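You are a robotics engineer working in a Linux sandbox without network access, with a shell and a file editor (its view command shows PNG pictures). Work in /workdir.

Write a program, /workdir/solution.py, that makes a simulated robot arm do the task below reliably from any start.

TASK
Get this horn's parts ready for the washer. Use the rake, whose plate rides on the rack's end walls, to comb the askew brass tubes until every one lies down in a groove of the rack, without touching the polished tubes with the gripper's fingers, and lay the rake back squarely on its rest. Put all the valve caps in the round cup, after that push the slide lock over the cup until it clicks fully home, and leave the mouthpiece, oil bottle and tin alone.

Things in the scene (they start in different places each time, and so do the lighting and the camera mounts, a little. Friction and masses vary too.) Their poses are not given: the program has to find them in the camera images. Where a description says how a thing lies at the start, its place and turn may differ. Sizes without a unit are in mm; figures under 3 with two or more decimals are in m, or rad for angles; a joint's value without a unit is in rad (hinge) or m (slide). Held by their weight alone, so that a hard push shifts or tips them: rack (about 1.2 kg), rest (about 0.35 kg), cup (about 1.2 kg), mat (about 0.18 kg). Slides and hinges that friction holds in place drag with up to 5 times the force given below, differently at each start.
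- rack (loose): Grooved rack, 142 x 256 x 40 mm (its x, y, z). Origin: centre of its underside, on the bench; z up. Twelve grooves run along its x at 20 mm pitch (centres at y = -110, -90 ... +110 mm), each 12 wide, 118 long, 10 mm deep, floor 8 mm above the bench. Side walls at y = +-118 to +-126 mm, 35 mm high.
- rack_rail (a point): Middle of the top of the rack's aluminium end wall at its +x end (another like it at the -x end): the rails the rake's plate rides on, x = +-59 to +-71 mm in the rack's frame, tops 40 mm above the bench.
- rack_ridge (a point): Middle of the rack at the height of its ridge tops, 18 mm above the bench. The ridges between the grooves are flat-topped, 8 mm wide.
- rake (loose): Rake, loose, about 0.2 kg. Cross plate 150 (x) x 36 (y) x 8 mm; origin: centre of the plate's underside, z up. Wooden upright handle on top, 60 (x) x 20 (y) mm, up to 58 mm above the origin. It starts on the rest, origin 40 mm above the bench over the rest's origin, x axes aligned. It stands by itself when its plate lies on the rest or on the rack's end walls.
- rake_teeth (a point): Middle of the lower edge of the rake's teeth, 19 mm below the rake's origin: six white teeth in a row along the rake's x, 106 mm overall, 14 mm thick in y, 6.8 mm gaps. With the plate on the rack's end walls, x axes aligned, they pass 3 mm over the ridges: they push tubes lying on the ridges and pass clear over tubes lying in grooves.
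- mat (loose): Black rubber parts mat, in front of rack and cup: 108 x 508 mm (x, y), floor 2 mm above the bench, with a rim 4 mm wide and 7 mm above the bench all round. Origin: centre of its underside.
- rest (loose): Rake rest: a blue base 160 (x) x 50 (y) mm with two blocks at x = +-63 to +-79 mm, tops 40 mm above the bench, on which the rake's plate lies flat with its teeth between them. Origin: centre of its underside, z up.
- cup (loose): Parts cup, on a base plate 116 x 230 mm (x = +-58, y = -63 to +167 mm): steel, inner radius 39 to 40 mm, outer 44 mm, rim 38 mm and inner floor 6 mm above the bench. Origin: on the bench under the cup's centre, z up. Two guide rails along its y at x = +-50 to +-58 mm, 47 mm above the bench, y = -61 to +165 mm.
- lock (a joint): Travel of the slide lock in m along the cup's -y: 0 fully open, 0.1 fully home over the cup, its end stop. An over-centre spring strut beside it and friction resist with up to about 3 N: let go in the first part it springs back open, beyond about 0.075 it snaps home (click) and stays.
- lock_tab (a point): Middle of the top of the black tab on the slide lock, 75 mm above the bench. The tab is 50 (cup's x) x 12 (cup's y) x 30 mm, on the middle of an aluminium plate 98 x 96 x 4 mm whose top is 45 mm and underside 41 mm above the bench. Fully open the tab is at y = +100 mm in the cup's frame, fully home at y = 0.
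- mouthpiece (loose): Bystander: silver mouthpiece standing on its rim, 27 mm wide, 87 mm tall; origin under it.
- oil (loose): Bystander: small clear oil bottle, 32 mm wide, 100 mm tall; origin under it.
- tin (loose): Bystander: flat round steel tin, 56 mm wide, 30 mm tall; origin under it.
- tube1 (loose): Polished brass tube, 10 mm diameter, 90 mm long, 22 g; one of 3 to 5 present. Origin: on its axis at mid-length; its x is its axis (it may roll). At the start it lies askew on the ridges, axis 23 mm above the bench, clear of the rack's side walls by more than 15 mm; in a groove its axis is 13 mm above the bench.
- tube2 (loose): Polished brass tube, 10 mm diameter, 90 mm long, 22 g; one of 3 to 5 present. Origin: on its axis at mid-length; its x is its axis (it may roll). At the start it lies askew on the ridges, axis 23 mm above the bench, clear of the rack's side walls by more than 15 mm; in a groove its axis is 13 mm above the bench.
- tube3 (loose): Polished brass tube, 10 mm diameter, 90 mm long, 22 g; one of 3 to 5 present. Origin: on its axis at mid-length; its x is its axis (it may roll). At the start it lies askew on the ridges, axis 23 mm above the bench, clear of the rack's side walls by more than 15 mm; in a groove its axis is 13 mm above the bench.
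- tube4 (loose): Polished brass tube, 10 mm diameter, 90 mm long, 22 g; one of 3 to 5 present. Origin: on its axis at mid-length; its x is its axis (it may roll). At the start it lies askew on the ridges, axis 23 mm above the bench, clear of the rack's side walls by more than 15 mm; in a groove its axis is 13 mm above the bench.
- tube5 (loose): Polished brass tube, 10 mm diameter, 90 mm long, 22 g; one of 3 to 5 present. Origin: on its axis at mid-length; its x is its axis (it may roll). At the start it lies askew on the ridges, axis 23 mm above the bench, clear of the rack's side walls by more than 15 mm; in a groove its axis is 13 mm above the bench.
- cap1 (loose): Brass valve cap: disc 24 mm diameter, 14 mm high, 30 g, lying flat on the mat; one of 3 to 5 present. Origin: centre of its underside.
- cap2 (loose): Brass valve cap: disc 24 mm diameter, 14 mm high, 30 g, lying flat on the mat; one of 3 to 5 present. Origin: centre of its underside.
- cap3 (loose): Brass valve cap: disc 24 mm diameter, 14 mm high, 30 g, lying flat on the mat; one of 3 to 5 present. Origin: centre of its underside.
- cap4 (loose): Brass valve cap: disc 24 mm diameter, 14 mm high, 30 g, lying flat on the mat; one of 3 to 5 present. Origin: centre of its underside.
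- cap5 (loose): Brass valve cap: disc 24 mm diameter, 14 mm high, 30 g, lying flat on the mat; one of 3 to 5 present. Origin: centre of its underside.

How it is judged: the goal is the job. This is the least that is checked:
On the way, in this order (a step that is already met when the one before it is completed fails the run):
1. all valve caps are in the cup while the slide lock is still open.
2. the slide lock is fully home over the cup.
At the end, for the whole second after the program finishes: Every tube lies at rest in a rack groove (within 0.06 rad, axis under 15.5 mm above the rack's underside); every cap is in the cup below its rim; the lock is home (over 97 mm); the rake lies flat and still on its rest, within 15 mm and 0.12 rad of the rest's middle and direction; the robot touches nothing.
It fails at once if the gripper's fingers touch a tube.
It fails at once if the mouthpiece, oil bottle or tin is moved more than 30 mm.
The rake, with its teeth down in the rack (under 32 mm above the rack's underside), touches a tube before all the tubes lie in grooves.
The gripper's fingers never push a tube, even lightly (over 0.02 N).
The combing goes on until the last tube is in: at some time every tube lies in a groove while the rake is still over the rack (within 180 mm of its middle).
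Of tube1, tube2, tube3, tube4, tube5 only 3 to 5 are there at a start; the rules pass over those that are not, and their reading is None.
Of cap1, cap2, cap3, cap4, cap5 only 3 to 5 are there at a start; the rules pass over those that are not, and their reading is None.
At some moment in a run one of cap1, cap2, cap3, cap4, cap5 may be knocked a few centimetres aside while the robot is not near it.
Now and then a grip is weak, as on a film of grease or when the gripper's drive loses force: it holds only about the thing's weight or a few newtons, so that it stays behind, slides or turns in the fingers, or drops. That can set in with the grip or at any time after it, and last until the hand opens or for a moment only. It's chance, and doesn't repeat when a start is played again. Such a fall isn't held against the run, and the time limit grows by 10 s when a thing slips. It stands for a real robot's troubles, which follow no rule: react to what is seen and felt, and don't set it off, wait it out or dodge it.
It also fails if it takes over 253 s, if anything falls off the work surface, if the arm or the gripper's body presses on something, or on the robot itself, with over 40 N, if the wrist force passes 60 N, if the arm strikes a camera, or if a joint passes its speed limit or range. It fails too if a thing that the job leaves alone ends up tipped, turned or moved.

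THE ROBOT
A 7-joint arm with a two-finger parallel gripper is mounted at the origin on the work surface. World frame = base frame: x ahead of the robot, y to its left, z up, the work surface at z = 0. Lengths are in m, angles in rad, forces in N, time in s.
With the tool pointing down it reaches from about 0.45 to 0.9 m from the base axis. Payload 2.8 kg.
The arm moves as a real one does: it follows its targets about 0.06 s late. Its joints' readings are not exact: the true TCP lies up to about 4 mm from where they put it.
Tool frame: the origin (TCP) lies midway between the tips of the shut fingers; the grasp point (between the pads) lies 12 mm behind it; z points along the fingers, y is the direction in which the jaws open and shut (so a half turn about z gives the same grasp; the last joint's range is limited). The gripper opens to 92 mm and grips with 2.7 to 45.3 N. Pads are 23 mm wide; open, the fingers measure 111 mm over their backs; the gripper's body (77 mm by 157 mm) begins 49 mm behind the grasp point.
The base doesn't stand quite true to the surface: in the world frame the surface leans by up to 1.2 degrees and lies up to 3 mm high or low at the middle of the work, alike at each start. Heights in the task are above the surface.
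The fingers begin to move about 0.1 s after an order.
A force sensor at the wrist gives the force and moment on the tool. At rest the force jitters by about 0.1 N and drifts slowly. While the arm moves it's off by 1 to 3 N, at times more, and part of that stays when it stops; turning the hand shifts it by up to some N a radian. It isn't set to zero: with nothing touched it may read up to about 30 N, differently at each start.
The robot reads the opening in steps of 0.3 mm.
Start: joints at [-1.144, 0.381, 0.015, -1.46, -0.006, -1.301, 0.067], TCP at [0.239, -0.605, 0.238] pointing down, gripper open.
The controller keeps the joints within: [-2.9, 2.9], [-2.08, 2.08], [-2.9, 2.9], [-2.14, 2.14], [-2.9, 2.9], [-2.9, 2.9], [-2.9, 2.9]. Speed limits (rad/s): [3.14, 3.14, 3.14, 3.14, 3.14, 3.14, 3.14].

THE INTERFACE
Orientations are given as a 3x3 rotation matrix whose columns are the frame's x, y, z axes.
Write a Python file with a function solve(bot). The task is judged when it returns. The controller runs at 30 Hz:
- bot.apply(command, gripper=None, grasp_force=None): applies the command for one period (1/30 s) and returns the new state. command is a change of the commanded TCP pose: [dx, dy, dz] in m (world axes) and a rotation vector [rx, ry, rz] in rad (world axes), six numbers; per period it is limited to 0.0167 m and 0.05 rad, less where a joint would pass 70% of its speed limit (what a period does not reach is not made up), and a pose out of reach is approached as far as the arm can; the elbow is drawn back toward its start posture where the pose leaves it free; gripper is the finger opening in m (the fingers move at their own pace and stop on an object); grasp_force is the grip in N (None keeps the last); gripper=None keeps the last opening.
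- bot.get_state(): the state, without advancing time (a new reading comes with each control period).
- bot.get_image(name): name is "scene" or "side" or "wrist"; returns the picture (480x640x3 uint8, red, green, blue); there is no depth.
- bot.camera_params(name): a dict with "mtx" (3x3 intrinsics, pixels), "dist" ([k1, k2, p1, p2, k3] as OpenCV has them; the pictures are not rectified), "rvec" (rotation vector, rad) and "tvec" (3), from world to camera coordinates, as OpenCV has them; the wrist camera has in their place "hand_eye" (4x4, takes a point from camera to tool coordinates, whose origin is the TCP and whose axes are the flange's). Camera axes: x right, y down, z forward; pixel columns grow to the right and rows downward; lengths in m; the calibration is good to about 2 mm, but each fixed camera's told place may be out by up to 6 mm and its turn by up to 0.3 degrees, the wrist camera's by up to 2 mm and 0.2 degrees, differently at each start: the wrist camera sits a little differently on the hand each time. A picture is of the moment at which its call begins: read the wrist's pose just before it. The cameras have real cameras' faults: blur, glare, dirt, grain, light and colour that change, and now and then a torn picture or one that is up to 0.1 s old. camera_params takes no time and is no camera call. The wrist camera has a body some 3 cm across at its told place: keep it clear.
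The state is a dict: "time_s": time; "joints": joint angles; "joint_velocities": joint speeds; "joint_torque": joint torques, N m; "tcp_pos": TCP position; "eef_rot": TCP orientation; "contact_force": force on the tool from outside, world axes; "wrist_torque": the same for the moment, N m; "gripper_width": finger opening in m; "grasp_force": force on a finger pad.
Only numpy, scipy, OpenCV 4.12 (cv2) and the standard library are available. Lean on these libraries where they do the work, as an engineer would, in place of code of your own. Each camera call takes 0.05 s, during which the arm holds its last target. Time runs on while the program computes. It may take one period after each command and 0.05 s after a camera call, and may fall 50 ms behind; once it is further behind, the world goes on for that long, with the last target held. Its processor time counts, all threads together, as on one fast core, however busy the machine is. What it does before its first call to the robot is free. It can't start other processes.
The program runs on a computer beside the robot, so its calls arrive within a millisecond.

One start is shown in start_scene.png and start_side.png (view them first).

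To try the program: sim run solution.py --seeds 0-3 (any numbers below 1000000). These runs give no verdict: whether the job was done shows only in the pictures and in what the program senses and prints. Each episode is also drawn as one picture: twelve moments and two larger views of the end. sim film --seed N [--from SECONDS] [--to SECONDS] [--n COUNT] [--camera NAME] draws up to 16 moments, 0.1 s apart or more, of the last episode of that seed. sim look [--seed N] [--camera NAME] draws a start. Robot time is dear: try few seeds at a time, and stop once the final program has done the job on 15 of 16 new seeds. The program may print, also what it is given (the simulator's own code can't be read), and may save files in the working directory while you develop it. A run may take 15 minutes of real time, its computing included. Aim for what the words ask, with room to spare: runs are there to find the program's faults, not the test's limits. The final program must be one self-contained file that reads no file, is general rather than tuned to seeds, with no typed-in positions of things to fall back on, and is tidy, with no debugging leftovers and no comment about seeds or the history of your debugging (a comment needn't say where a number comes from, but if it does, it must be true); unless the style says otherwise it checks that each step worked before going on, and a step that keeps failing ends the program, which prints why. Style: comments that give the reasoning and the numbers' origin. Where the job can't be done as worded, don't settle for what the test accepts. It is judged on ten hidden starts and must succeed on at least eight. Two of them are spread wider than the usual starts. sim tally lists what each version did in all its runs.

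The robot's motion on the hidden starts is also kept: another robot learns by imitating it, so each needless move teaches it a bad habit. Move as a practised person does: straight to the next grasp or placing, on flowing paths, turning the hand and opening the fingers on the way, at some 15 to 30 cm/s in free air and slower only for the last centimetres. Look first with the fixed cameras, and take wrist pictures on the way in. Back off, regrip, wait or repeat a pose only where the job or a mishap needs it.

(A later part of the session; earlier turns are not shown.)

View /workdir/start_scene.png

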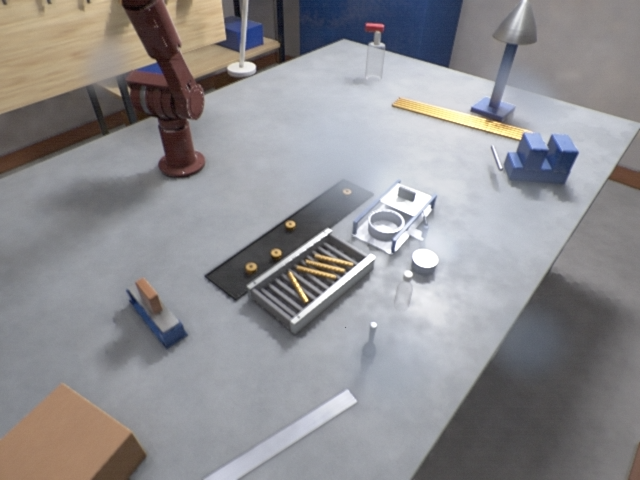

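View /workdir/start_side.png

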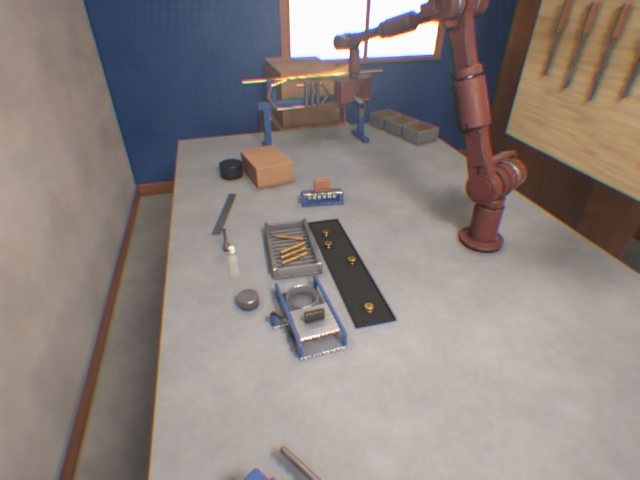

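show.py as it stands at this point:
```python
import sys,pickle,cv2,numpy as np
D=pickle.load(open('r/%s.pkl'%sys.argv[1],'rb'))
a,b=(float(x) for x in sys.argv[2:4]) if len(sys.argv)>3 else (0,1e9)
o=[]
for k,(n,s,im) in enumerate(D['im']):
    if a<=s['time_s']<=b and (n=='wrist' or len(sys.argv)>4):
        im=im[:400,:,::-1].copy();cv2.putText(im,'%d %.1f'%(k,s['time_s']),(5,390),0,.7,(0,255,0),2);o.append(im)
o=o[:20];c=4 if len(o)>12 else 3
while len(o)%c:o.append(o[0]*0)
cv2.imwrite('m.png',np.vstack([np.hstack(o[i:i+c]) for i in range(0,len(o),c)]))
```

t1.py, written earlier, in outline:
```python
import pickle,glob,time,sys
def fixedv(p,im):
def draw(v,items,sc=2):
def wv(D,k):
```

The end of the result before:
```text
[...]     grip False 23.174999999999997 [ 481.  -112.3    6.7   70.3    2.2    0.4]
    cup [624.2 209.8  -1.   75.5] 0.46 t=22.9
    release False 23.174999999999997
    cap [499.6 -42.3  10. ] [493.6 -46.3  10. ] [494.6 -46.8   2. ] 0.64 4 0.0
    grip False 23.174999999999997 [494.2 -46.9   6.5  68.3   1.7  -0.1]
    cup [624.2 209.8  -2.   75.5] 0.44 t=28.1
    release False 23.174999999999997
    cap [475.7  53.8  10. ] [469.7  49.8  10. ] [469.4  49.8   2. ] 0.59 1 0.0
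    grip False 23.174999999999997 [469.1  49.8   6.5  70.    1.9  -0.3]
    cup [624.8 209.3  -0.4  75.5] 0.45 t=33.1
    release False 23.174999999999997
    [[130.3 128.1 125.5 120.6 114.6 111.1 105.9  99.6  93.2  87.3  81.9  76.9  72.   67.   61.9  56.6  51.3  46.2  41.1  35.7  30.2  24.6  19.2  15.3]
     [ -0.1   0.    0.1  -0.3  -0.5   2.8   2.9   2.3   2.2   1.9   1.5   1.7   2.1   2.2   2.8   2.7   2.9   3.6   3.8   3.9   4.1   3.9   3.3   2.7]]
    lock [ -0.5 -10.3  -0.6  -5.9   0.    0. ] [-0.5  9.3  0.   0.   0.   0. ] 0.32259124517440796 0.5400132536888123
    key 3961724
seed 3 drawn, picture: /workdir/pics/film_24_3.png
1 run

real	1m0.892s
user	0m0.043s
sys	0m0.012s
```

```bash
cd /workdir; python3 show.py 3961724
```

View /workdir/m.png

View /workdir/pics/film_24_3.png

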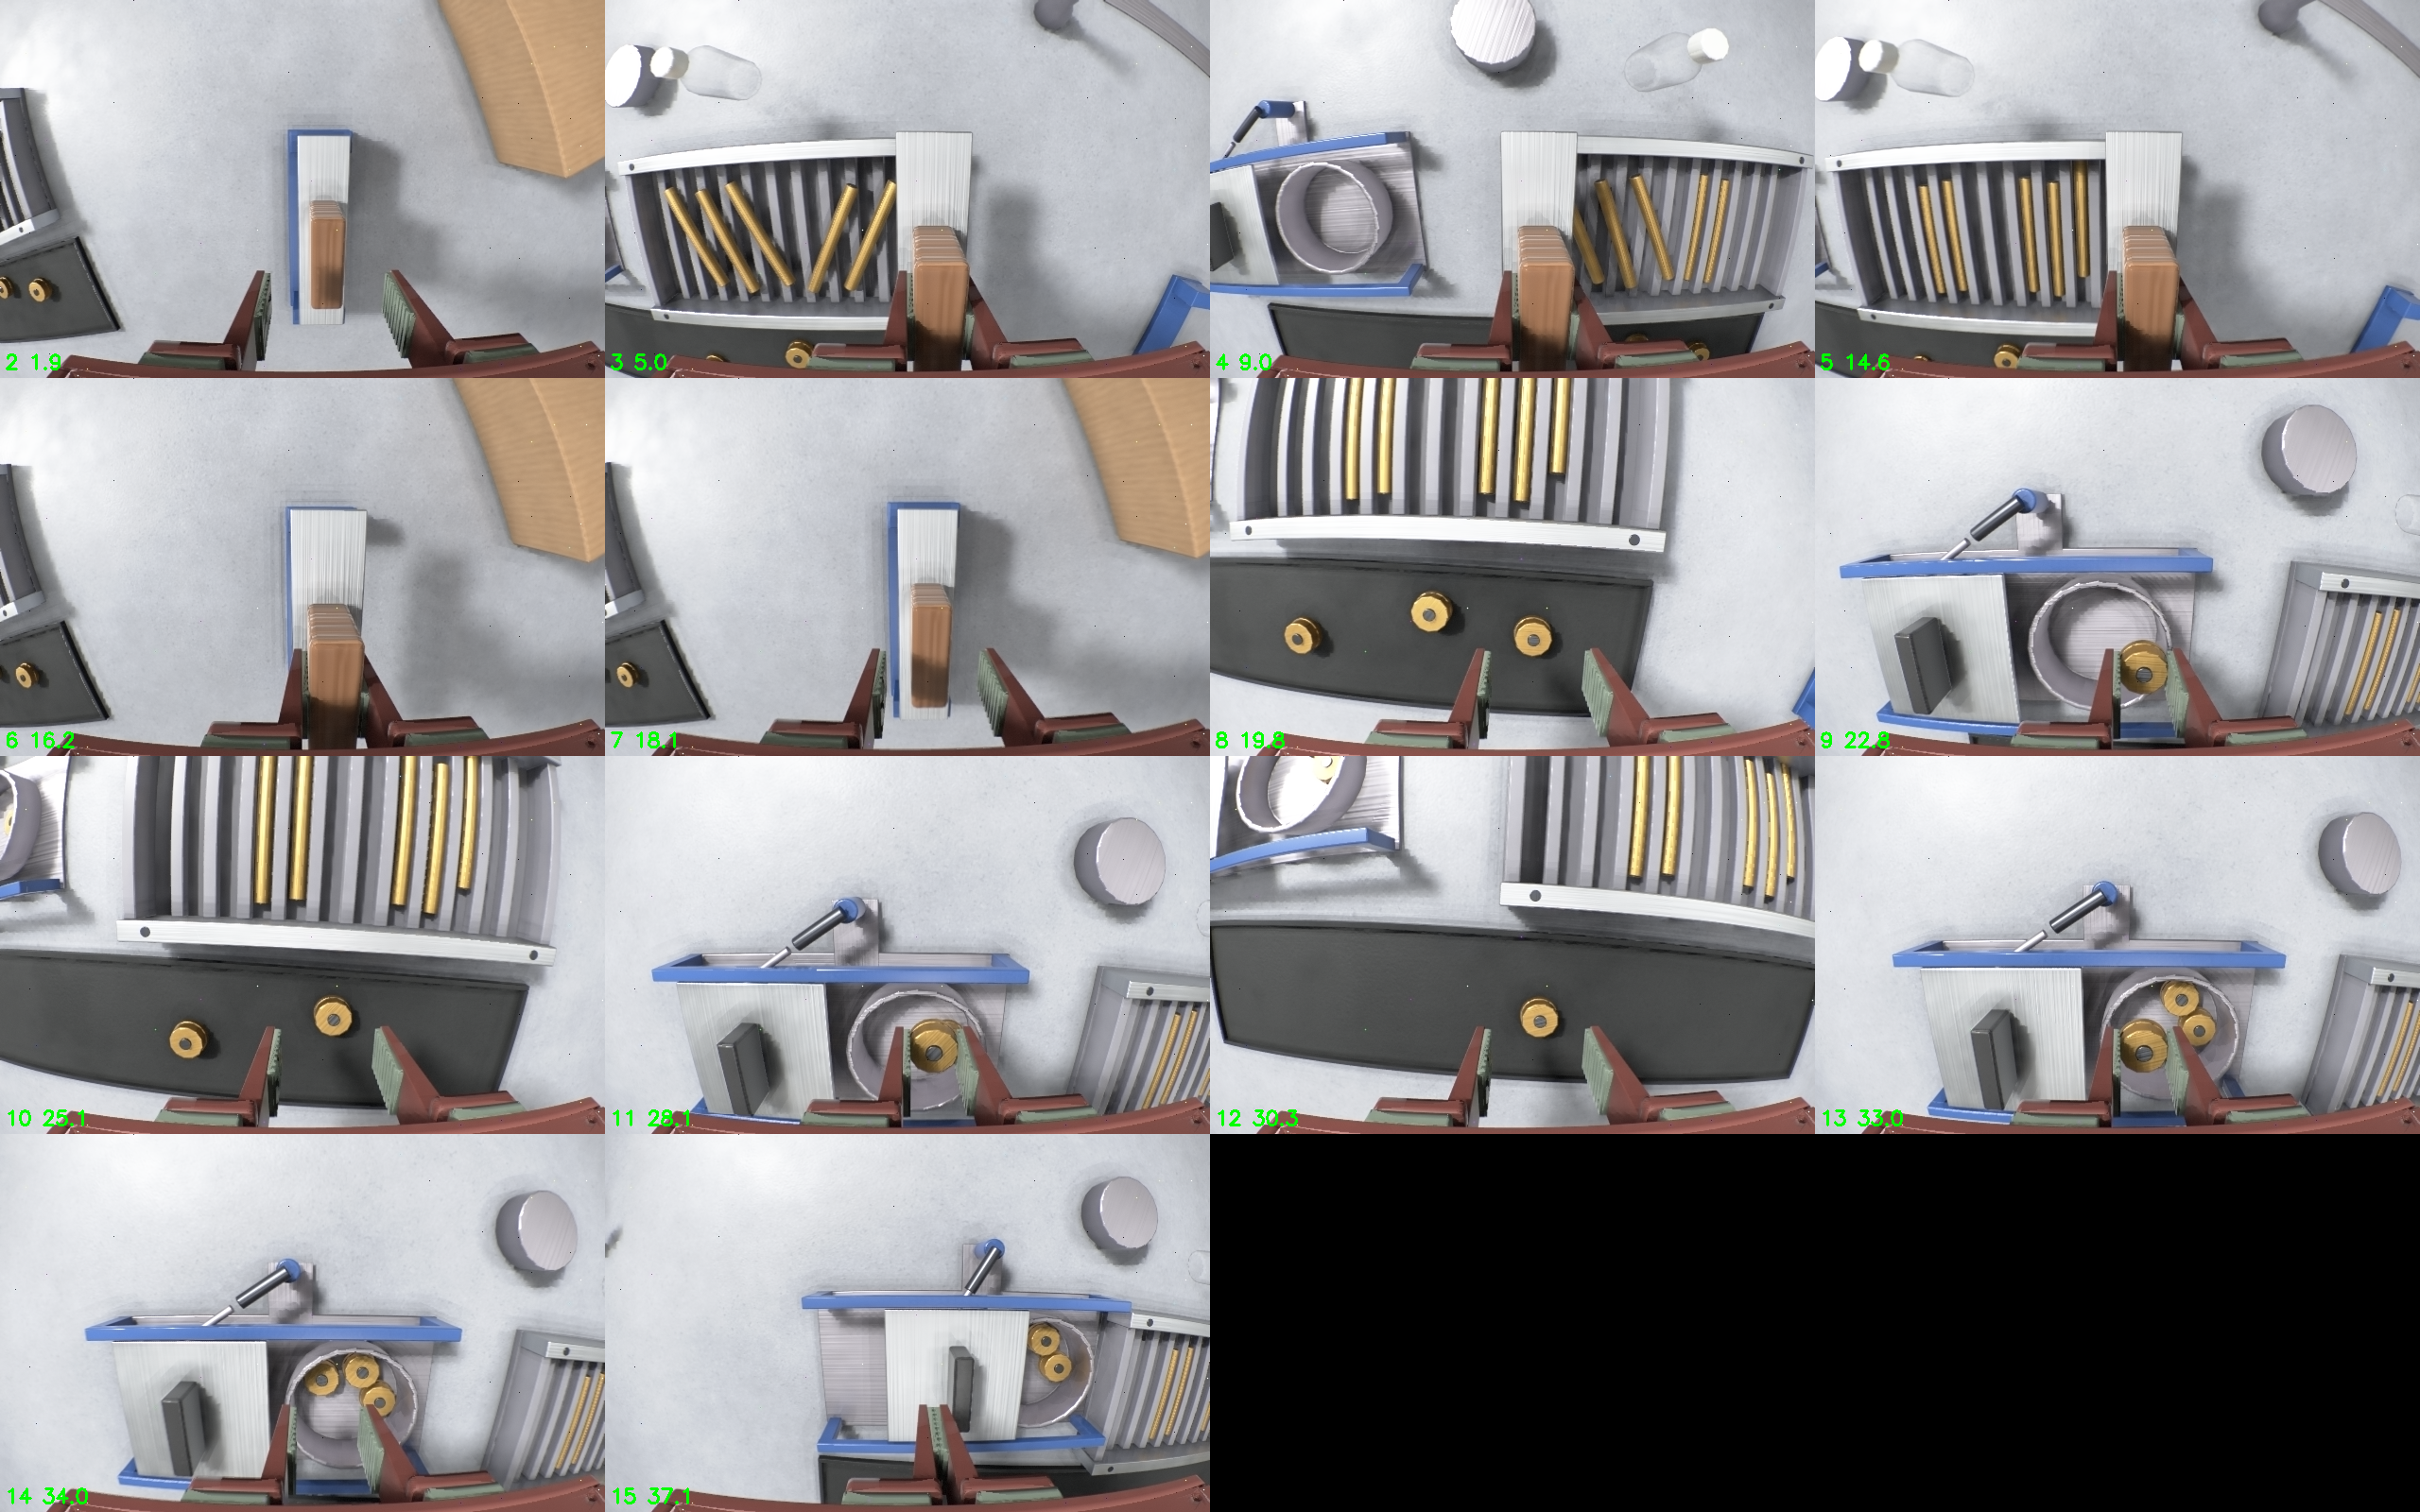

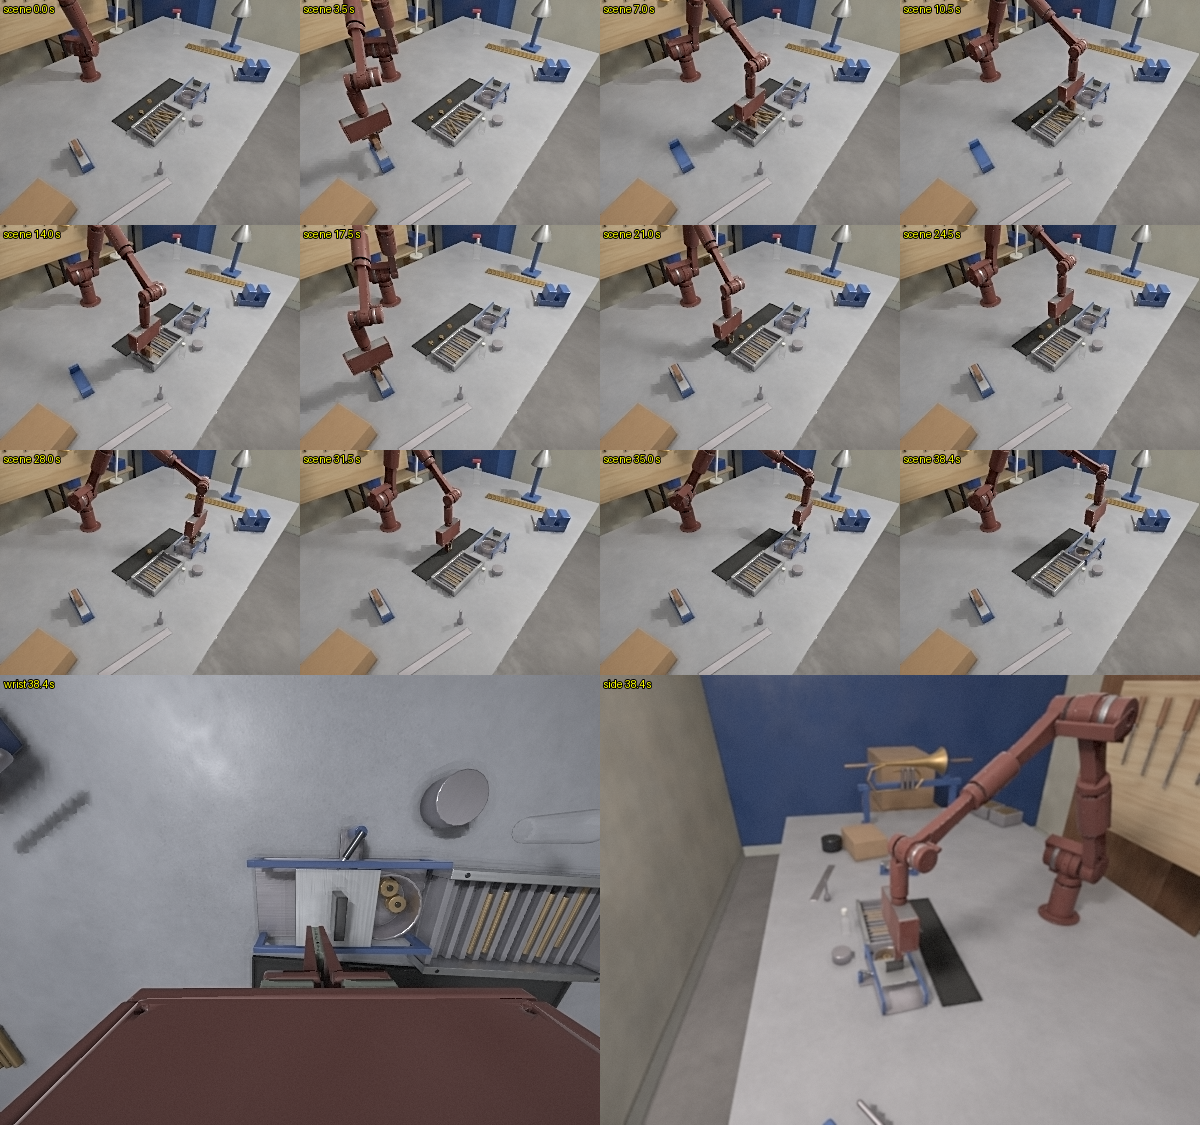

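```bash
cd /workdir; sim film --seed 3 --from 34.8 --to 37 --n 12 --camera wrist
```

```text
picture: /workdir/pics/part_0_3.png
```

View /workdir/pics/part_0_3.png

```bash
cd /workdir; cat > lg.py <<'E'
from t1 import *
D=pickle.load(open('r/%s.pkl'%sys.argv[1],'rb'));a,b=map(float,sys.argv[2:4]);f0=None
for c,s in D['log'][::int(sys.argv[4]) if len(sys.argv)>4 else 1]:
    if a<=s['time_s']<=b:
        T=np.eye(4);T[:3,:3]=s['eef_rot'];T[:3,3]=s['tcp_pos'];T=inv(BENCH)@T@FLIP
        if f0 is None:f0=s['contact_force'];m0=s['wrist_torque']
        print('%.2f'%s['time_s'],pose_of(T)*1e3,c[0][:3]*3e4,s['contact_force']-f0,(s['wrist_torque']-m0)*10,'%.1f %.1f'%(s['gripper_width']*1e3,s['grasp_force']))
E
python3 lg.py 3961724 34.8 37 2
```

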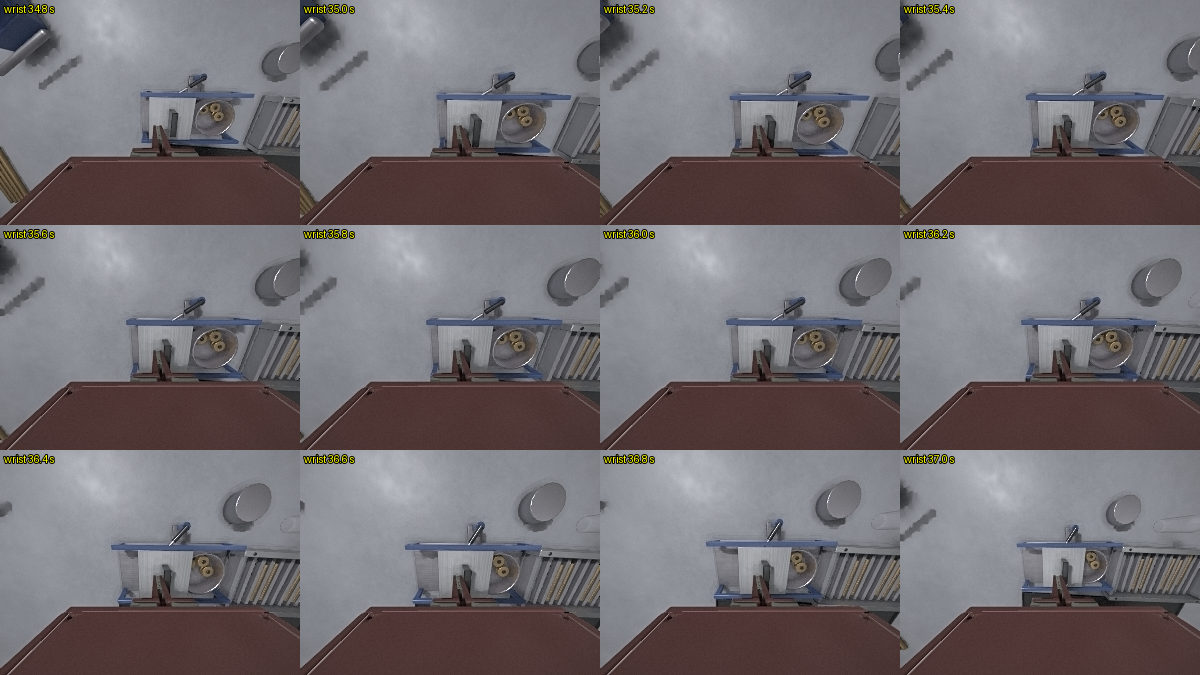

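```text
34.80 [613.7 342.1  91.3  81.6  -1.8   3.6] [   2.2    2.5 -133.9] [0. 0. 0.] [0. 0. 0.] 0.3 0.0
34.87 [614.9 342.4  83.4  80.2  -1.5   2.3] [   2.5  -11.8 -170.7] [ 0.2 -1.  -0. ] [-0.6 -0.2 -0.1] 0.3 0.0
34.93 [615.7 341.6  71.9  78.7  -1.6   2. ] [  -3.5  -11.6 -133.8] [ 0.9 -0.7 -0.2] [-0.3 -0.2  0. ] 0.3 0.0
35.00 [615.  339.2  61.3  76.7   2.5  -0.7] [ -1.1 -12.4 -63.3] [ 0.4 -0.5 -1.9] [-0.6 -0.2 -0. ] 0.3 0.0
35.07 [614.7 337.   56.   74.3   4.3  -2.3] [  3.4 -31.3   0.8] [-0.1 -0.3 -1.7] [-0.4 -0.1  0.1] 0.3 0.0
35.13 [615.3 334.5  55.   74.5   3.5  -2.6] [  6.2 -65.3  10.2] [ 0.4 -0.1  0.1] [-0.2 -0.2  0. ] 0.3 0.0
35.20 [615.7 329.6  54.3  75.1   4.1  -3.7] [  5.7 -81.2  11.2] [ 0.3 -0.5 -1.3] [-0.3 -0.2  0.2] 0.3 0.0
35.27 [616.3 323.6  55.   74.2   3.4  -2.9] [  5.7 -79.1  11.2] [ 0.3 -0.7 -2.2] [ 3.4  0.5 -0. ] 0.3 2.5
35.33 [615.9 320.   55.5  77.3   3.4   0.2] [  5.9 -81.2  10.4] [ 0.3  2.4 -3.6] [4.6 0.2 0. ] 0.3 1.3
35.40 [615.9 314.8  56.4  79.5   3.1   0.2] [  9.5 -85.    8. ] [-0.1  2.7 -3.1] [4.1 0.7 0. ] 0.3 1.2
35.47 [616.8 308.6  57.6  77.7   1.4  -0.2] [  8.9 -83.2   3.9] [ 0.2  1.8 -2.9] [3.6 0.5 0. ] 0.3 1.1
35.53 [617.9 302.3  58.5  75.4  -0.2  -0.6] [  6.3 -79.3   0.1] [-0.2  2.2 -2.6] [ 3.3  0.3 -0. ] 0.3 1.0
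35.60 [618.8 296.4  58.9  73.8  -1.   -0.5] [  4.2 -76.3  -2.3] [ 0.1  1.2 -2.8] [3.2 0.1 0. ] 0.3 1.0
35.67 [619.2 291.   59.   73.2  -1.1  -0.3] [  3.4 -75.2  -3.2] [ 1.   1.3 -2.5] [3.4 0.2 0.1] 0.3 1.1
35.73 [619.5 286.   59.   73.4  -1.1   0. ] [  3.6 -75.8  -3.1] [ 0.7  1.3 -2.4] [3.7 0.2 0. ] 0.3 1.2
35.80 [619.8 281.2  58.9  73.8  -1.2   0.3] [  4.  -77.3  -3. ] [ 0.4  1.8 -2.1] [4.  0.3 0.1] 0.3 1.2
35.87 [620.1 276.2  58.9  74.3  -1.2   0.5] [  4.4 -78.8  -2.9] [ 0.2  1.7 -1.9] [4.1 0.1 0.1] 0.3 1.3
35.93 [620.5 271.   58.9  74.6  -1.2   0.5] [  4.6 -79.6  -2.8] [-0.2  2.7 -0.6] [4.2 0.3 0. ] 0.3 1.4
36.00 [620.9 265.8  58.9  74.8  -1.3   0.4] [  4.6 -79.9  -2.7] [ 0.6  2.6 -0.2] [4.5 0.2 0.1] 0.3 1.5
36.07 [621.3 260.5  58.8  74.9  -1.3   0.4] [  4.5 -80.   -2.6] [0.2 2.4 0.4] [ 4.5  0.3 -0.1] 0.3 1.6
36.13 [621.9 255.4  58.8  74.6  -1.8   0.7] [  4.  -80.3  -2.5] [0.6 3.1 0.8] [ 5.5 -0.6 -0. ] 0.3 1.9
36.20 [622.2 250.3  58.8  74.7  -1.7   0.8] [  4.  -81.4  -2.4] [0.7 3.6 1.7] [ 5.8 -0.8 -0.1] 0.3 2.0
36.27 [622.6 245.   58.7  75.   -1.5   0.6] [  4.3 -81.7  -2.3] [1.1 3.6 2.4] [ 6.1 -1.   0. ] 0.3 2.1
36.33 [622.9 239.5  58.7  75.   -1.3   0.4] [  4.4 -81.2  -2.1] [0.8 3.9 3.3] [ 6.1 -0.9  0. ] 0.3 2.2
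36.40 [623.3 233.9  58.6  74.9  -1.1   0.1] [  4.3 -77.2  -2. ] [0.9 3.4 3.9] [ 6.1 -0.8  0. ] 0.3 2.2
36.47 [623.6 228.5  58.5  74.6  -0.7  -0.4] [  2.2 -46.2  -2. ] [0.6 2.7 4. ] [ 5.8 -1.1 -0. ] 0.3 2.2
36.53 [623.7 224.5  58.   75.2   0.1  -1.1] [-0.4 -5.8 -0.8] [1.6 2.5 3.4] [ 5.2 -1.5  0. ] 0.3 2.0
36.60 [623.6 223.3  57.5  75.    0.7  -1.3] [-0.8 10.3  3.3] [1.8 2.6 2.8] [ 5.  -2.3  0.1] 0.3 1.9
36.67 [623.6 223.3  57.5  74.9   0.8  -1.2] [-0.6 19.  54.1] [2.2 2.4 1.6] [ 4.5 -2.9  0. ] 0.3 1.6
36.73 [621.9 223.   58.4  73.3   5.3  -2.2] [ -0.2  32.5 135.9] [ 2.7  2.4 -3.9] [ 5.1 -3.9  0.2] 0.3 1.5
36.80 [619.  222.5  64.7  71.7  14.   -6. ] [  9.8  42.5 198.7] [ 0.  -0.5 -2.4] [-0.6 -0.2  0.1] 0.3 0.0
36.87 [619.2 223.1  78.   69.6  16.3  -7.1] [  9.8  42.5 198.7] [-0.6 -0.5 -1. ] [-0.5 -0.1  0. ] 0.3 0.0
36.93 [622.1 225.   92.1  68.    9.5  -4.7] [  8.3  32.5 135.9] [ 0.9 -1.4 -0. ] [-0.5 -0.2  0. ] 0.3 0.0
37.00 [624.5 227.2 102.5  67.6   3.5  -2.1] [-2.9 19.2 62.7] [ 0.5 -1.5 -0. ] [-0.7 -0.5 -0.1] 0.3 0.0
```

```bash
cd /workdir; python3 lg.py 3961724 8.6 14.7 2; python3 lg.py 3961724 19.3 21.3 2
```

```text
8.65 [612.6  49.8 120.4  21.7  -4.1   2.7] [ -8.  147.7 -15. ] [0. 0. 0.] [0. 0. 0.] 19.8 40.0
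8.72 [611.8  60.4 120.4  22.5  -4.2   2.1] [ -4.4  62.5 -48.8] [-0.8 -0.2 -0.4] [ 0.3  0.4 -0. ] 19.8 40.0
8.78 [612.   65.1 118.4  23.7  -5.2   1.1] [ -2.5   2.4 -61.3] [-0.1 -0.7 -0.2] [-0.4 -0.6 -0. ] 19.8 40.0
8.85 [611.5  65.5 113.9  23.4  -3.2   0.5] [ -2.4 -11.2 -60.8] [-0.5 -0.7 -0.5] [-0.3  0.1  0. ] 19.8 40.0
8.92 [610.9  63.1 109.1  20.1  -0.6  -1.1] [ -0.1  -9.8 -55.7] [-0.3 -1.7 -0.6] [-1.   0.1  0.1] 19.8 40.0
8.98 [610.5  60.4 104.7  17.7   2.1  -2.3] [  1.8  -0.1 -45.4] [ 0.6 -1.9 -0.7] [-1.  0. -0.] 19.8 40.0
9.10 [610.3  56.4 100.9  13.5   4.3  -4.1] [  3.7  10.  -30.9] [-0.  -1.7 -0.1] [-1.5 -0.1 -0. ] 19.8 40.0
9.17 [610.4  57.1  98.7  14.9   4.2  -3.3] [  5.2   7.8 -98.1] [-0.5 -1.8  0.7] [-1.5  0.3 -0. ] 19.8 40.0
9.23 [611.7  59.6  92.9  19.6   0.2  -1. ] [   2.8    7.2 -117.7] [-0.2 -1.2  0.1] [-1.  -0.2  0.1] 19.8 40.0
9.30 [612.4  61.7  84.9  24.3  -2.2   0.4] [ -2.1   0.4 -68.5] [-0.1 -1.4 -0.3] [-0.8 -0.3  0.1] 19.8 40.0
9.37 [611.   62.8  79.2  27.2   1.9   0.1] [ -0.6  -4.1 -48.3] [-0.8 -1.3 -1.2] [-0.9  0.   0. ] 19.8 40.0
9.43 [610.1  63.1  75.8  28.3   5.2  -0.5] [  3.8  -6.6 -63.5] [-0.9 -0.9 -0. ] [-0.4  0.1 -0.1] 19.8 40.0
9.50 [610.8  62.4  71.9  27.2   3.3  -0.5] [  4.6  -5.8 -64.8] [ 0.1 -2.   0.4] [-1.1 -0.1  0. ] 19.8 40.0
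9.57 [611.6  61.5  67.9  25.5   0.7  -0.1] [  1.4  -2.6 -28.2] [ 0.  -1.8 -0.4] [-0.9 -0.  -0.1] 19.8 40.0
9.63 [612.3  60.5  65.5  23.3  -1.3   0.4] [ -1.4   0.7 -18.1] [-0.5 -1.2 -0.6] [-0.9 -0.1 -0. ] 19.8 40.0
9.70 [612.6  59.2  64.5  21.   -1.8   0.3] [ -3.2   5.1 -18.4] [-0.4 -1.5 -0.2] [-1. -0. -0.] 19.8 40.0
9.77 [612.4  58.9  63.5  20.6  -1.1  -0.2] [ -3.4   9.4 -20.5] [-0.1 -1.7  0. ] [-1.3 -0.2 -0. ] 19.8 40.0
9.83 [611.9  60.1  62.2  22.1   0.1   0.1] [ -1.7   6.5 -21.6] [-0.4 -1.5 -0.4] [-1.  -0.1  0. ] 19.8 40.0
9.90 [611.6  61.2  60.8  23.8   0.5   0.2] [ -0.3   2.1 -21.9] [-0.3 -1.6 -0.1] [-0.9 -0.  -0. ] 19.8 40.0
9.97 [611.5  61.8  59.3  24.9   0.6   0.2] [  0.2  -1.  -22. ] [-0.3 -1.7 -0.4] [-1. -0. -0.] 19.8 40.0
10.03 [611.5  62.1  57.8  25.5   0.7   0.1] [  0.5  -2.8 -22. ] [-0.4 -1.  -0.5] [-0.9 -0.   0. ] 19.8 40.0
10.10 [611.5  62.1  56.7  25.6   1.1  -0.1] [  0.6  -3.2 -15.8] [-0.2 -0.9  1.9] [-0.7  0.4  0. ] 19.8 40.0
10.17 [611.5  62.1  56.6  25.8   0.6  -0.7] [ 0.8 -3.9 28.9] [ 0.2 -1.4  5.7] [-1.3  0.3 -0.2] 19.8 40.0
10.23 [611.5  62.1  56.6  25.9   0.2  -0.3] [  1.1 -26.5   3.6] [ 0.1 -1.2  5.7] [-0.6  0.4 -0.4] 19.8 40.0
10.30 [611.5  62.1  56.6  28.1  -0.2   0.1] [  1.9 -57.6   4.1] [ 0.1 -1.2  5.5] [-0.8  0.5 -0.6] 19.8 40.0
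10.37 [611.4  60.4  56.6  30.5   0.2   1.5] [  2.5 -65.9   4.1] [-1.   1.1  5.8] [1.7 1.2 0. ] 19.8 40.0
10.43 [611.5  55.5  56.6  29.3   0.7   0.6] [  2.6 -65.9   4.2] [-1.2 -0.1  4.7] [0.9 0.7 0.1] 19.8 40.0
10.50 [611.7  49.8  56.6  27.2   1.1  -0.2] [  2.6 -65.2   2.9] [-0.9 -0.4  4.5] [0.5 0.4 0. ] 19.8 40.0
10.57 [611.8  44.4  56.6  25.1   1.3  -0.6] [  2.4 -58.3   2.1] [-0.3 -0.4  2.9] [0.3 0.2 0. ] 19.8 40.0
10.63 [611.9  39.6  56.6  25.5   1.4  -0.6] [  2.2 -53.    0.8] [-0.5 -1.1  2. ] [ 0.   0.3 -0. ] 19.8 40.0
10.70 [612.1  35.4  56.6  24.3   1.3  -0.5] [  2.1 -50.2  -0.2] [ 0.  -1.   1.8] [-0.1  0.1  0.1] 19.8 40.0
10.77 [612.1  31.7  56.7  22.9   1.4  -0.4] [  2.1 -49.5  -0.7] [-0.3 -0.9  1.5] [-0.2  0.2 -0. ] 19.8 40.0
10.83 [612.1  28.3  56.7  22.2   1.4  -0.2] [  2.3 -50.   -0.9] [-0.8 -0.4  1.7] [-0.3  0.2  0. ] 19.8 40.0
10.90 [612.2  24.9  56.7  21.8   1.2  -0.1] [  2.3 -51.   -0.8] [-0.5 -1.   1.3] [-0.3  0.3 -0.1] 19.8 40.0
10.97 [612.2  21.4  56.7  21.6   1.3  -0.1] [  2.5 -51.9  -1.1] [-0.3 -0.9  0.9] [-0.5  0.3  0. ] 19.8 40.0
11.03 [612.2  17.9  56.7  21.1   1.4  -0.1] [  2.9 -52.5  -1.6] [-0.4 -1.2  0.5] [-0.7  0.2  0. ] 19.8 40.0
11.10 [612.3  14.4  56.7  21.6   0.9  -0.1] [  3.3 -53.1  -2.1] [-0.1 -1.   0.4] [-0.7  0.3  0. ] 19.8 40.0
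11.17 [612.5  11.   56.7  20.2   0.3   0. ] [  2.8 -53.8  -2. ] [-0.4 -0.7  1.9] [-0.2  0.8 -0. ] 19.8 40.0
11.23 [612.9   7.6  56.7  22.   -0.6   0.2] [  2.3 -55.   -0.7] [-0.6 -0.8  2.4] [-0.3  0.3 -0. ] 19.8 40.0
11.30 [613.3   4.1  56.7  23.3  -1.    0.3] [  0.8 -55.9  -0.3] [-0.5 -1.   1.6] [-0.3  0.7 -0.1] 19.8 40.0
11.37 [613.6   0.5  56.7  24.1  -1.2   0.2] [ -0.1 -56.2  -0.7] [-0.2 -0.4  2.7] [-0.1  0.8 -0. ] 19.8 40.0
11.43 [613.9  -3.2  56.7  24.5  -1.4   0.2] [ -0.8 -56.1  -0. ] [-0.4 -0.5  2.6] [-0.1  0.9 -0.1] 19.8 40.0
11.50 [614.1  -7.   56.7  24.8  -1.5   0.1] [ -1.3 -55.9   0.1] [-0.5 -0.5  2.6] [-0.1  1.1  0. ] 19.8 40.0
11.57 [614.2 -10.7  56.7  24.8  -1.6   0.1] [ -1.6 -55.9   0.5] [-0.6 -0.2  3. ] [-0.1  0.9 -0. ] 19.8 40.0
11.63 [614.1 -14.4  56.7  24.8  -1.1   0.1] [ -1.4 -55.7   0.9] [-0.3 -0.7  3.3] [ 0.1  0.7 -0.1] 19.8 40.0
11.70 [614.1 -18.1  56.7  24.8  -0.7   0.1] [ -0.7 -55.6   0.9] [-0.5 -0.5  3.1] [0.  0.4 0. ] 19.8 40.0
11.77 [614.  -21.8  56.7  24.8  -0.3   0. ] [ -0.1 -55.4   0.7] [-0.4 -0.8  3.1] [0.1 0.1 0. ] 19.8 40.0
11.83 [614.  -25.5  56.7  24.9   0.    0. ] [  0.4 -55.3   0.7] [-0.4 -0.5  2.9] [ 0.2 -0.  -0.1] 19.8 40.0
11.90 [614.  -29.2  56.7  25.1   0.   -0. ] [  0.7 -55.2   0.6] [ 0.1 -0.3  3.4] [ 0.3 -0.  -0. ] 19.8 40.0
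11.97 [614.1 -32.9  56.7  25.5  -0.    0. ] [  0.8 -55.1   1. ] [-0.1 -0.2  3.1] [ 0.3 -0.1 -0. ] 19.8 40.0
12.03 [614.1 -36.6  56.7  26.9   0.   -0. ] [  0.9 -55.1   1. ] [-0.3 -0.4  3.1] [ 0.2 -0.  -0. ] 19.8 40.0
12.10 [614.2 -40.3  56.7  26.3   0.1  -0. ] [  1.1 -55.    0.9] [-0.4 -0.6  3.4] [ 0.2 -0.   0.1] 19.8 40.0
12.17 [614.2 -44.   56.7  25.    0.1  -0. ] [  1.1 -54.9   1.2] [-0.2 -0.5  3.3] [ 0.2 -0.1  0.1] 19.8 40.0
12.23 [614.3 -47.7  56.7  24.1   0.1  -0.1] [  1.2 -54.9   1.2] [-0.4 -0.8  3.4] [ 0.2 -0.1  0.1] 19.8 40.0
12.30 [614.4 -51.4  56.7  23.6   0.2  -0.1] [  1.3 -54.8   1.2] [-0.6 -0.5  3.3] [ 0.2 -0.1  0.1] 19.8 40.0
12.37 [614.4 -55.1  56.7  23.3   0.2  -0.1] [  1.4 -54.8   1.1] [-0.5 -0.6  2.8] [ 0.1 -0.1  0.1] 19.8 40.0
12.43 [614.5 -58.7  56.7  23.2   0.2  -0.1] [  1.5 -54.8   0.9] [-0.4 -0.5  2.5] [ 0.1 -0.1  0.1] 19.8 40.0
12.50 [614.6 -62.4  56.7  23.2   0.2  -0.1] [  1.5 -54.7   0.5] [-0.1 -0.6  2.5] [-0.  -0.1  0. ] 19.8 40.0
12.57 [614.7 -66.1  56.7  23.3   0.3  -0.1] [  1.5 -54.8   0.3] [ 0.1 -0.5  2.5] [ 0.  -0.3  0. ] 19.8 40.0
12.63 [614.8 -69.7  56.7  23.4   0.3  -0.1] [  1.4 -54.9   0.3] [-0.  -0.8  2.3] [-0.1 -0.2  0.1] 19.8 40.0
12.70 [614.9 -73.4  56.7  23.6   0.3  -0. ] [  1.4 -55.    0.1] [-0.5 -0.4  2.3] [-0.  -0.2 -0.1] 19.8 40.0
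12.77 [615.  -77.   56.7  23.7   0.3  -0. ] [  1.4 -55.   -0. ] [-0.4 -0.8  2.4] [-0.2 -0.3  0.1] 19.8 40.0
12.83 [615.1 -80.7  56.8  23.8   0.4  -0. ] [  1.4 -55.    0.1] [-0.5 -0.8  2.3] [-0.  -0.3  0.1] 19.8 40.0
12.90 [615.1 -84.4  56.8  23.9   0.6   0. ] [  1.6 -55.1   0. ] [ 0.  -0.3  2. ] [-0.1 -0.4  0.2] 19.8 40.0
12.97 [615.2 -88.   56.8  24.    0.7   0. ] [  1.7 -55.3  -0.4] [ 0.4 -0.7  2. ] [-0.1 -0.5  0. ] 19.8 40.0
13.03 [615.3 -91.7  56.8  24.    0.7   0.1] [  1.7 -55.3  -0.4] [-0.2 -0.6  2.5] [-0.1 -0.4  0. ] 19.8 40.0
13.10 [615.4 -95.3  56.8  24.1   0.6   0. ] [  1.6 -55.4  -0. ] [-0.4 -0.7  2.4] [-0.  -0.3  0.1] 19.8 40.0
13.17 [615.5 -99.   56.8  24.1   0.6   0. ] [  1.6 -55.3   0.2] [-0.4 -0.5  2.5] [-0.  -0.4  0.1] 19.8 40.0
13.23 [ 615.6 -102.7   56.8   24.1    0.6    0. ] [  1.5 -55.4   0.3] [-0.6 -1.1  2.5] [-0.1 -0.4  0.1] 19.8 40.0
13.30 [ 615.6 -106.4   56.8   24.1    0.7    0. ] [  1.6 -55.3   0.1] [-0.8 -0.9  2.4] [-0. -0.  0.] 19.8 40.0
13.37 [ 615.7 -110.1   56.8   24.1    0.7    0.1] [  1.7 -55.3   0.2] [ 0.1 -0.8  3. ] [-0.  -0.   0.1] 19.8 40.0
13.43 [ 615.8 -113.7   56.8   24.1    0.7    0.1] [  1.7 -55.3   0.8] [-0.  -0.8  3. ] [ 0.  -0.2 -0. ] 19.8 40.0
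13.50 [ 615.9 -117.4   56.8   24.2    0.7    0.1] [  1.8 -55.3   0.7] [ 0.1 -0.1  2.7] [ 0.  -0.2  0. ] 19.8 40.0
13.57 [ 615.9 -121.1   56.8   24.1    0.7    0.1] [  1.8 -55.3   0.3] [-0.6 -0.5  2. ] [ 0.1 -0.2 -0. ] 19.8 40.0
13.63 [ 616.  -124.8   56.8   24.1    0.8    0.1] [  1.9 -55.2  -0.4] [-0.1 -0.5  2.7] [ 0.  -0.1  0.1] 19.8 40.0
13.70 [ 616.1 -128.4   56.8   24.2    0.8    0.1] [  1.9 -55.3   0.2] [-0.4 -0.5  3.1] [ 0.  -0.3  0.1] 19.8 40.0
13.77 [ 616.2 -132.1   56.8   24.2    0.8    0.1] [  1.9 -55.3   0.8] [-0.9 -1.   3.6] [ 0.1 -0.2  0.1] 19.8 40.0
13.83 [ 616.2 -135.8   56.8   24.2    0.9    0.1] [  1.9 -55.3   1.2] [ 0.1 -0.6  3.1] [ 0.2 -0.2  0.1] 19.8 40.0
13.90 [ 616.3 -139.5   56.8   24.1    0.9    0.1] [  2.  -55.3   1. ] [-0.5 -0.6  2.6] [ 0.  -0.1  0.1] 19.8 40.0
13.97 [ 616.4 -143.2   56.8   24.1    0.9    0.1] [  2.1 -55.2   0.5] [-0.5 -0.5  2.7] [ 0.1 -0.2  0. ] 19.8 40.0
14.03 [ 616.5 -146.9   56.8   24.1    0.9    0.1] [  2.1 -55.1   0.7] [-0.9 -0.1  3. ] [-0.  -0.2  0.1] 19.8 40.0
14.10 [ 616.6 -150.5   56.8   24.1    0.9    0.1] [  2.  -50.6   0.7] [-0.7 -0.3  2.7] [-0.  -0.2 -0. ] 19.8 40.0
14.17 [ 616.6 -154.    56.8   23.6    0.7   -0. ] [  1.3 -23.    0.4] [-0.4 -0.5  2.8] [-0.1 -0.2  0. ] 19.8 40.0
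14.23 [ 616.5 -156.6   56.8   21.9    0.3   -0.1] [0.8 2.8 0.1] [ 0.  -0.9  2.5] [-0.2 -0.   0.1] 19.8 40.0
14.30 [ 616.3 -157.7   56.9   19.5    0.1    0.8] [ 2.  10.7 17.4] [0.4 1.1 2.3] [ 4.5 -0.8  0.2] 19.8 40.0
14.37 [ 616.4 -157.4   56.9   20.     0.6    0.2] [ 2.4 11.  78.2] [-0.1 -1.6  0. ] [-1.6  0.1 -0.1] 19.8 40.0
14.43 [ 615.2 -157.3   59.4   19.     3.6    1.1] [  3.2  10.5 146.8] [ 0.  -0.7 -2.2] [-0.6 -0.1 -0. ] 19.8 40.0
14.50 [ 613.5 -156.6   68.6   19.7   10.1    1.7] [ 10.8  10.4 195.1] [-2.4 -0.8 -0.8] [-0.8  2.2  0.1] 19.8 40.0
14.57 [ 615.2 -155.7   82.1   21.2    6.6    0.9] [ 11.2   6.3 201.2] [-0.2 -1.9 -0.5] [-1. -0. -0.] 19.8 40.0
14.63 [ 617.4 -155.2   96.3   22.6    1.    -0.4] [  3.2   3.7 176.2] [-0.5 -1.6 -0.3] [-0.9  0.   0.1] 19.8 40.0
19.32 [ 486.6 -160.7   85.8   15.4   -0.2    0. ] [  6.  270.  -37.1] [0. 0. 0.] [0. 0. 0.] 46.0 0.0
19.38 [ 487.1 -142.5   83.5   33.9   -0.     0.1] [  4.9 223.7 -30.7] [-0.3 -0.5  0.5] [ 0.1  0.  -0. ] 46.0 0.0
19.45 [ 487.7 -125.2   81.5   53.5    1.     1.2] [  2.4 147.8 -34.3] [-0.8  3.   0.5] [ 1.9 -0.2  0. ] 46.0 0.0
19.52 [ 487.8 -115.3   79.2   64.7    0.8    0.6] [ -0.1  74.1 -63.1] [-0.3  1.   0.7] [ 0.8 -0.   0.1] 46.0 0.0
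19.58 [ 487.6 -110.3   76.1   70.6   -0.2   -0.2] [ -1.2  14.4 -70.3] [-0.4  1.   1.4] [ 0.4 -0.  -0. ] 46.0 0.0
19.65 [ 487.2 -108.6   71.4   73.1    0.9    0.2] [  0.   -5.1 -70.7] [-0.4  1.3  1.3] [0.5 0.2 0.1] 46.0 0.0
19.72 [ 487.1 -109.6   66.3   71.2    0.7   -0.4] [  0.9  -5.  -68.2] [-0.7  0.8  0.9] [ 0.2 -0.  -0. ] 46.0 0.0
19.78 [ 486.9 -111.1   61.3   69.3    0.7   -1. ] [  1.5  -0.  -54.2] [-0.3 -0.3  0.8] [ 0.2 -0.   0.1] 46.0 0.0
19.90 [ 486.6 -113.9   56.9   64.4    0.    -1.5] [ -0.5   8.9 -26.4] [-0.4  0.6  1.4] [-0.2 -0.1  0.1] 46.0 0.0
19.97 [ 486.8 -113.3   54.7   65.3   -0.5   -1.1] [-12.8   3.6 -87.3] [-1.2  0.6  1.8] [-0.   0.1  0. ] 46.0 0.0
20.03 [ 487.4 -111.4   49.3   69.4   -3.6   -0.8] [ -26.5   -5.7 -141. ] [-1.2  0.8  1.6] [0.2 0.1 0. ] 46.0 0.0
20.10 [ 485.9 -109.6   40.2   73.6   -2.5    0.3] [ -31.8  -14.8 -140.9] [-0.4  1.1  0. ] [ 1.1 -0.   0. ] 46.0 0.0
20.17 [ 483.2 -110.5   30.6   73.4    0.4    0.6] [ -19.7  -15.  -104.2] [-0.8  0.6 -0.3] [0.  0.1 0.1] 46.0 0.0
20.23 [ 480.6 -111.9   23.1   71.2    4.6    1.3] [ -2.4  -7.2 -80. ] [-1.2  0.9  0.3] [0.1 0.2 0. ] 46.0 0.0
20.30 [ 479.3 -113.9   17.6   67.4    6.2    1.3] [  8.4  -0.3 -64.7] [-1.3  1.2 -0.2] [ 0.2  0.2 -0. ] 46.0 0.0
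20.37 [ 480.2 -114.4   13.4   66.8    4.1    0.4] [  7.7   6.3 -64.4] [-1.1  0.5  0.6] [-0.2  0.   0. ] 46.0 0.0
20.43 [ 481.8 -113.4    9.4   68.7    0.5    0.1] [  2.9   3.6 -37.7] [-0.6  0.5  0.3] [ 0.2 -0.   0.1] 46.0 0.0
20.50 [ 482.9 -113.     6.8   69.8   -2.4   -0.4] [-2.8  1.5  1.1] [-0.3  0.6  0.3] [ 0.1 -0.4  0.1] 46.0 0.0
20.57 [ 482.5 -112.7    6.6   70.3   -1.3   -0.2] [-2.7  0.1  5.4] [-0.4  0.6  0.7] [0.1 0.1 0.1] 46.0 0.0
20.63 [ 482.2 -112.5    6.6   70.5   -0.9   -0.2] [-1.9 -0.5  5.1] [-0.4  0.6  0.4] [ 0.1 -0.   0. ] 43.0 0.0
20.70 [ 481.5 -112.4    6.6   70.6    1.     0.2] [ 0.3 -1.1  4.9] [-1.   0.5  0.6] [ 0.2 -0.1 -0. ] 30.0 0.0
20.77 [ 481.  -112.3    6.7   70.3    2.2    0.4] [ 2.5 -1.4  4.7] [-0.8  0.5  0.2] [ 0.1 -0.2  0.1] 23.2 20.0
20.83 [ 480.4 -112.3    6.7   70.3    3.3    0.7] [ 4.5 -1.5 20.7] [-0.5  0.5  0.2] [0.2 0.  0.1] 23.2 20.0
20.90 [ 479.9 -112.2    7.7   70.2    5.1    1.2] [ 6.8 -1.3 85.1] [-0.6  0.7 -0.4] [0.1 0.1 0.1] 23.2 20.0
20.97 [ 479.9 -112.3   12.9   70.2    6.4    1.4] [  8.7  -1.  161. ] [-0.5  0.9 -1. ] [ 0.1  0.1 -0. ] 23.2 20.0
21.03 [ 480.6 -112.5   23.6   70.     5.5    1. ] [  7.8  -0.  223.9] [-0.8  0.8 -0.6] [ 0.1 -0.   0.2] 23.2 20.0
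21.10 [ 481.9 -112.7   38.5   70.     2.2    0.1] [  4.1   0.9 238.2] [-1.   0.8  0.3] [0.1 0.1 0.1] 23.2 20.0
21.17 [ 482.9 -112.9   54.6   70.1   -0.6   -0.6] [ -0.1   2.9 197.1] [0.1 0.6 0.9] [ 0.2 -0.1  0. ] 23.2 20.0
21.23 [ 483.4 -112.8   68.3   70.2   -2.6   -1.2] [ 13.3  36.1 119.7] [-0.5  0.9  1.1] [-0.2  0.1  0.1] 23.2 20.0
21.30 [ 484.  -111.1   77.1   70.    -1.9   -1.3] [ 46.  100.8  49.1] [-0.6  0.3  1.1] [-0.2  0.   0.1] 23.2 20.0
```

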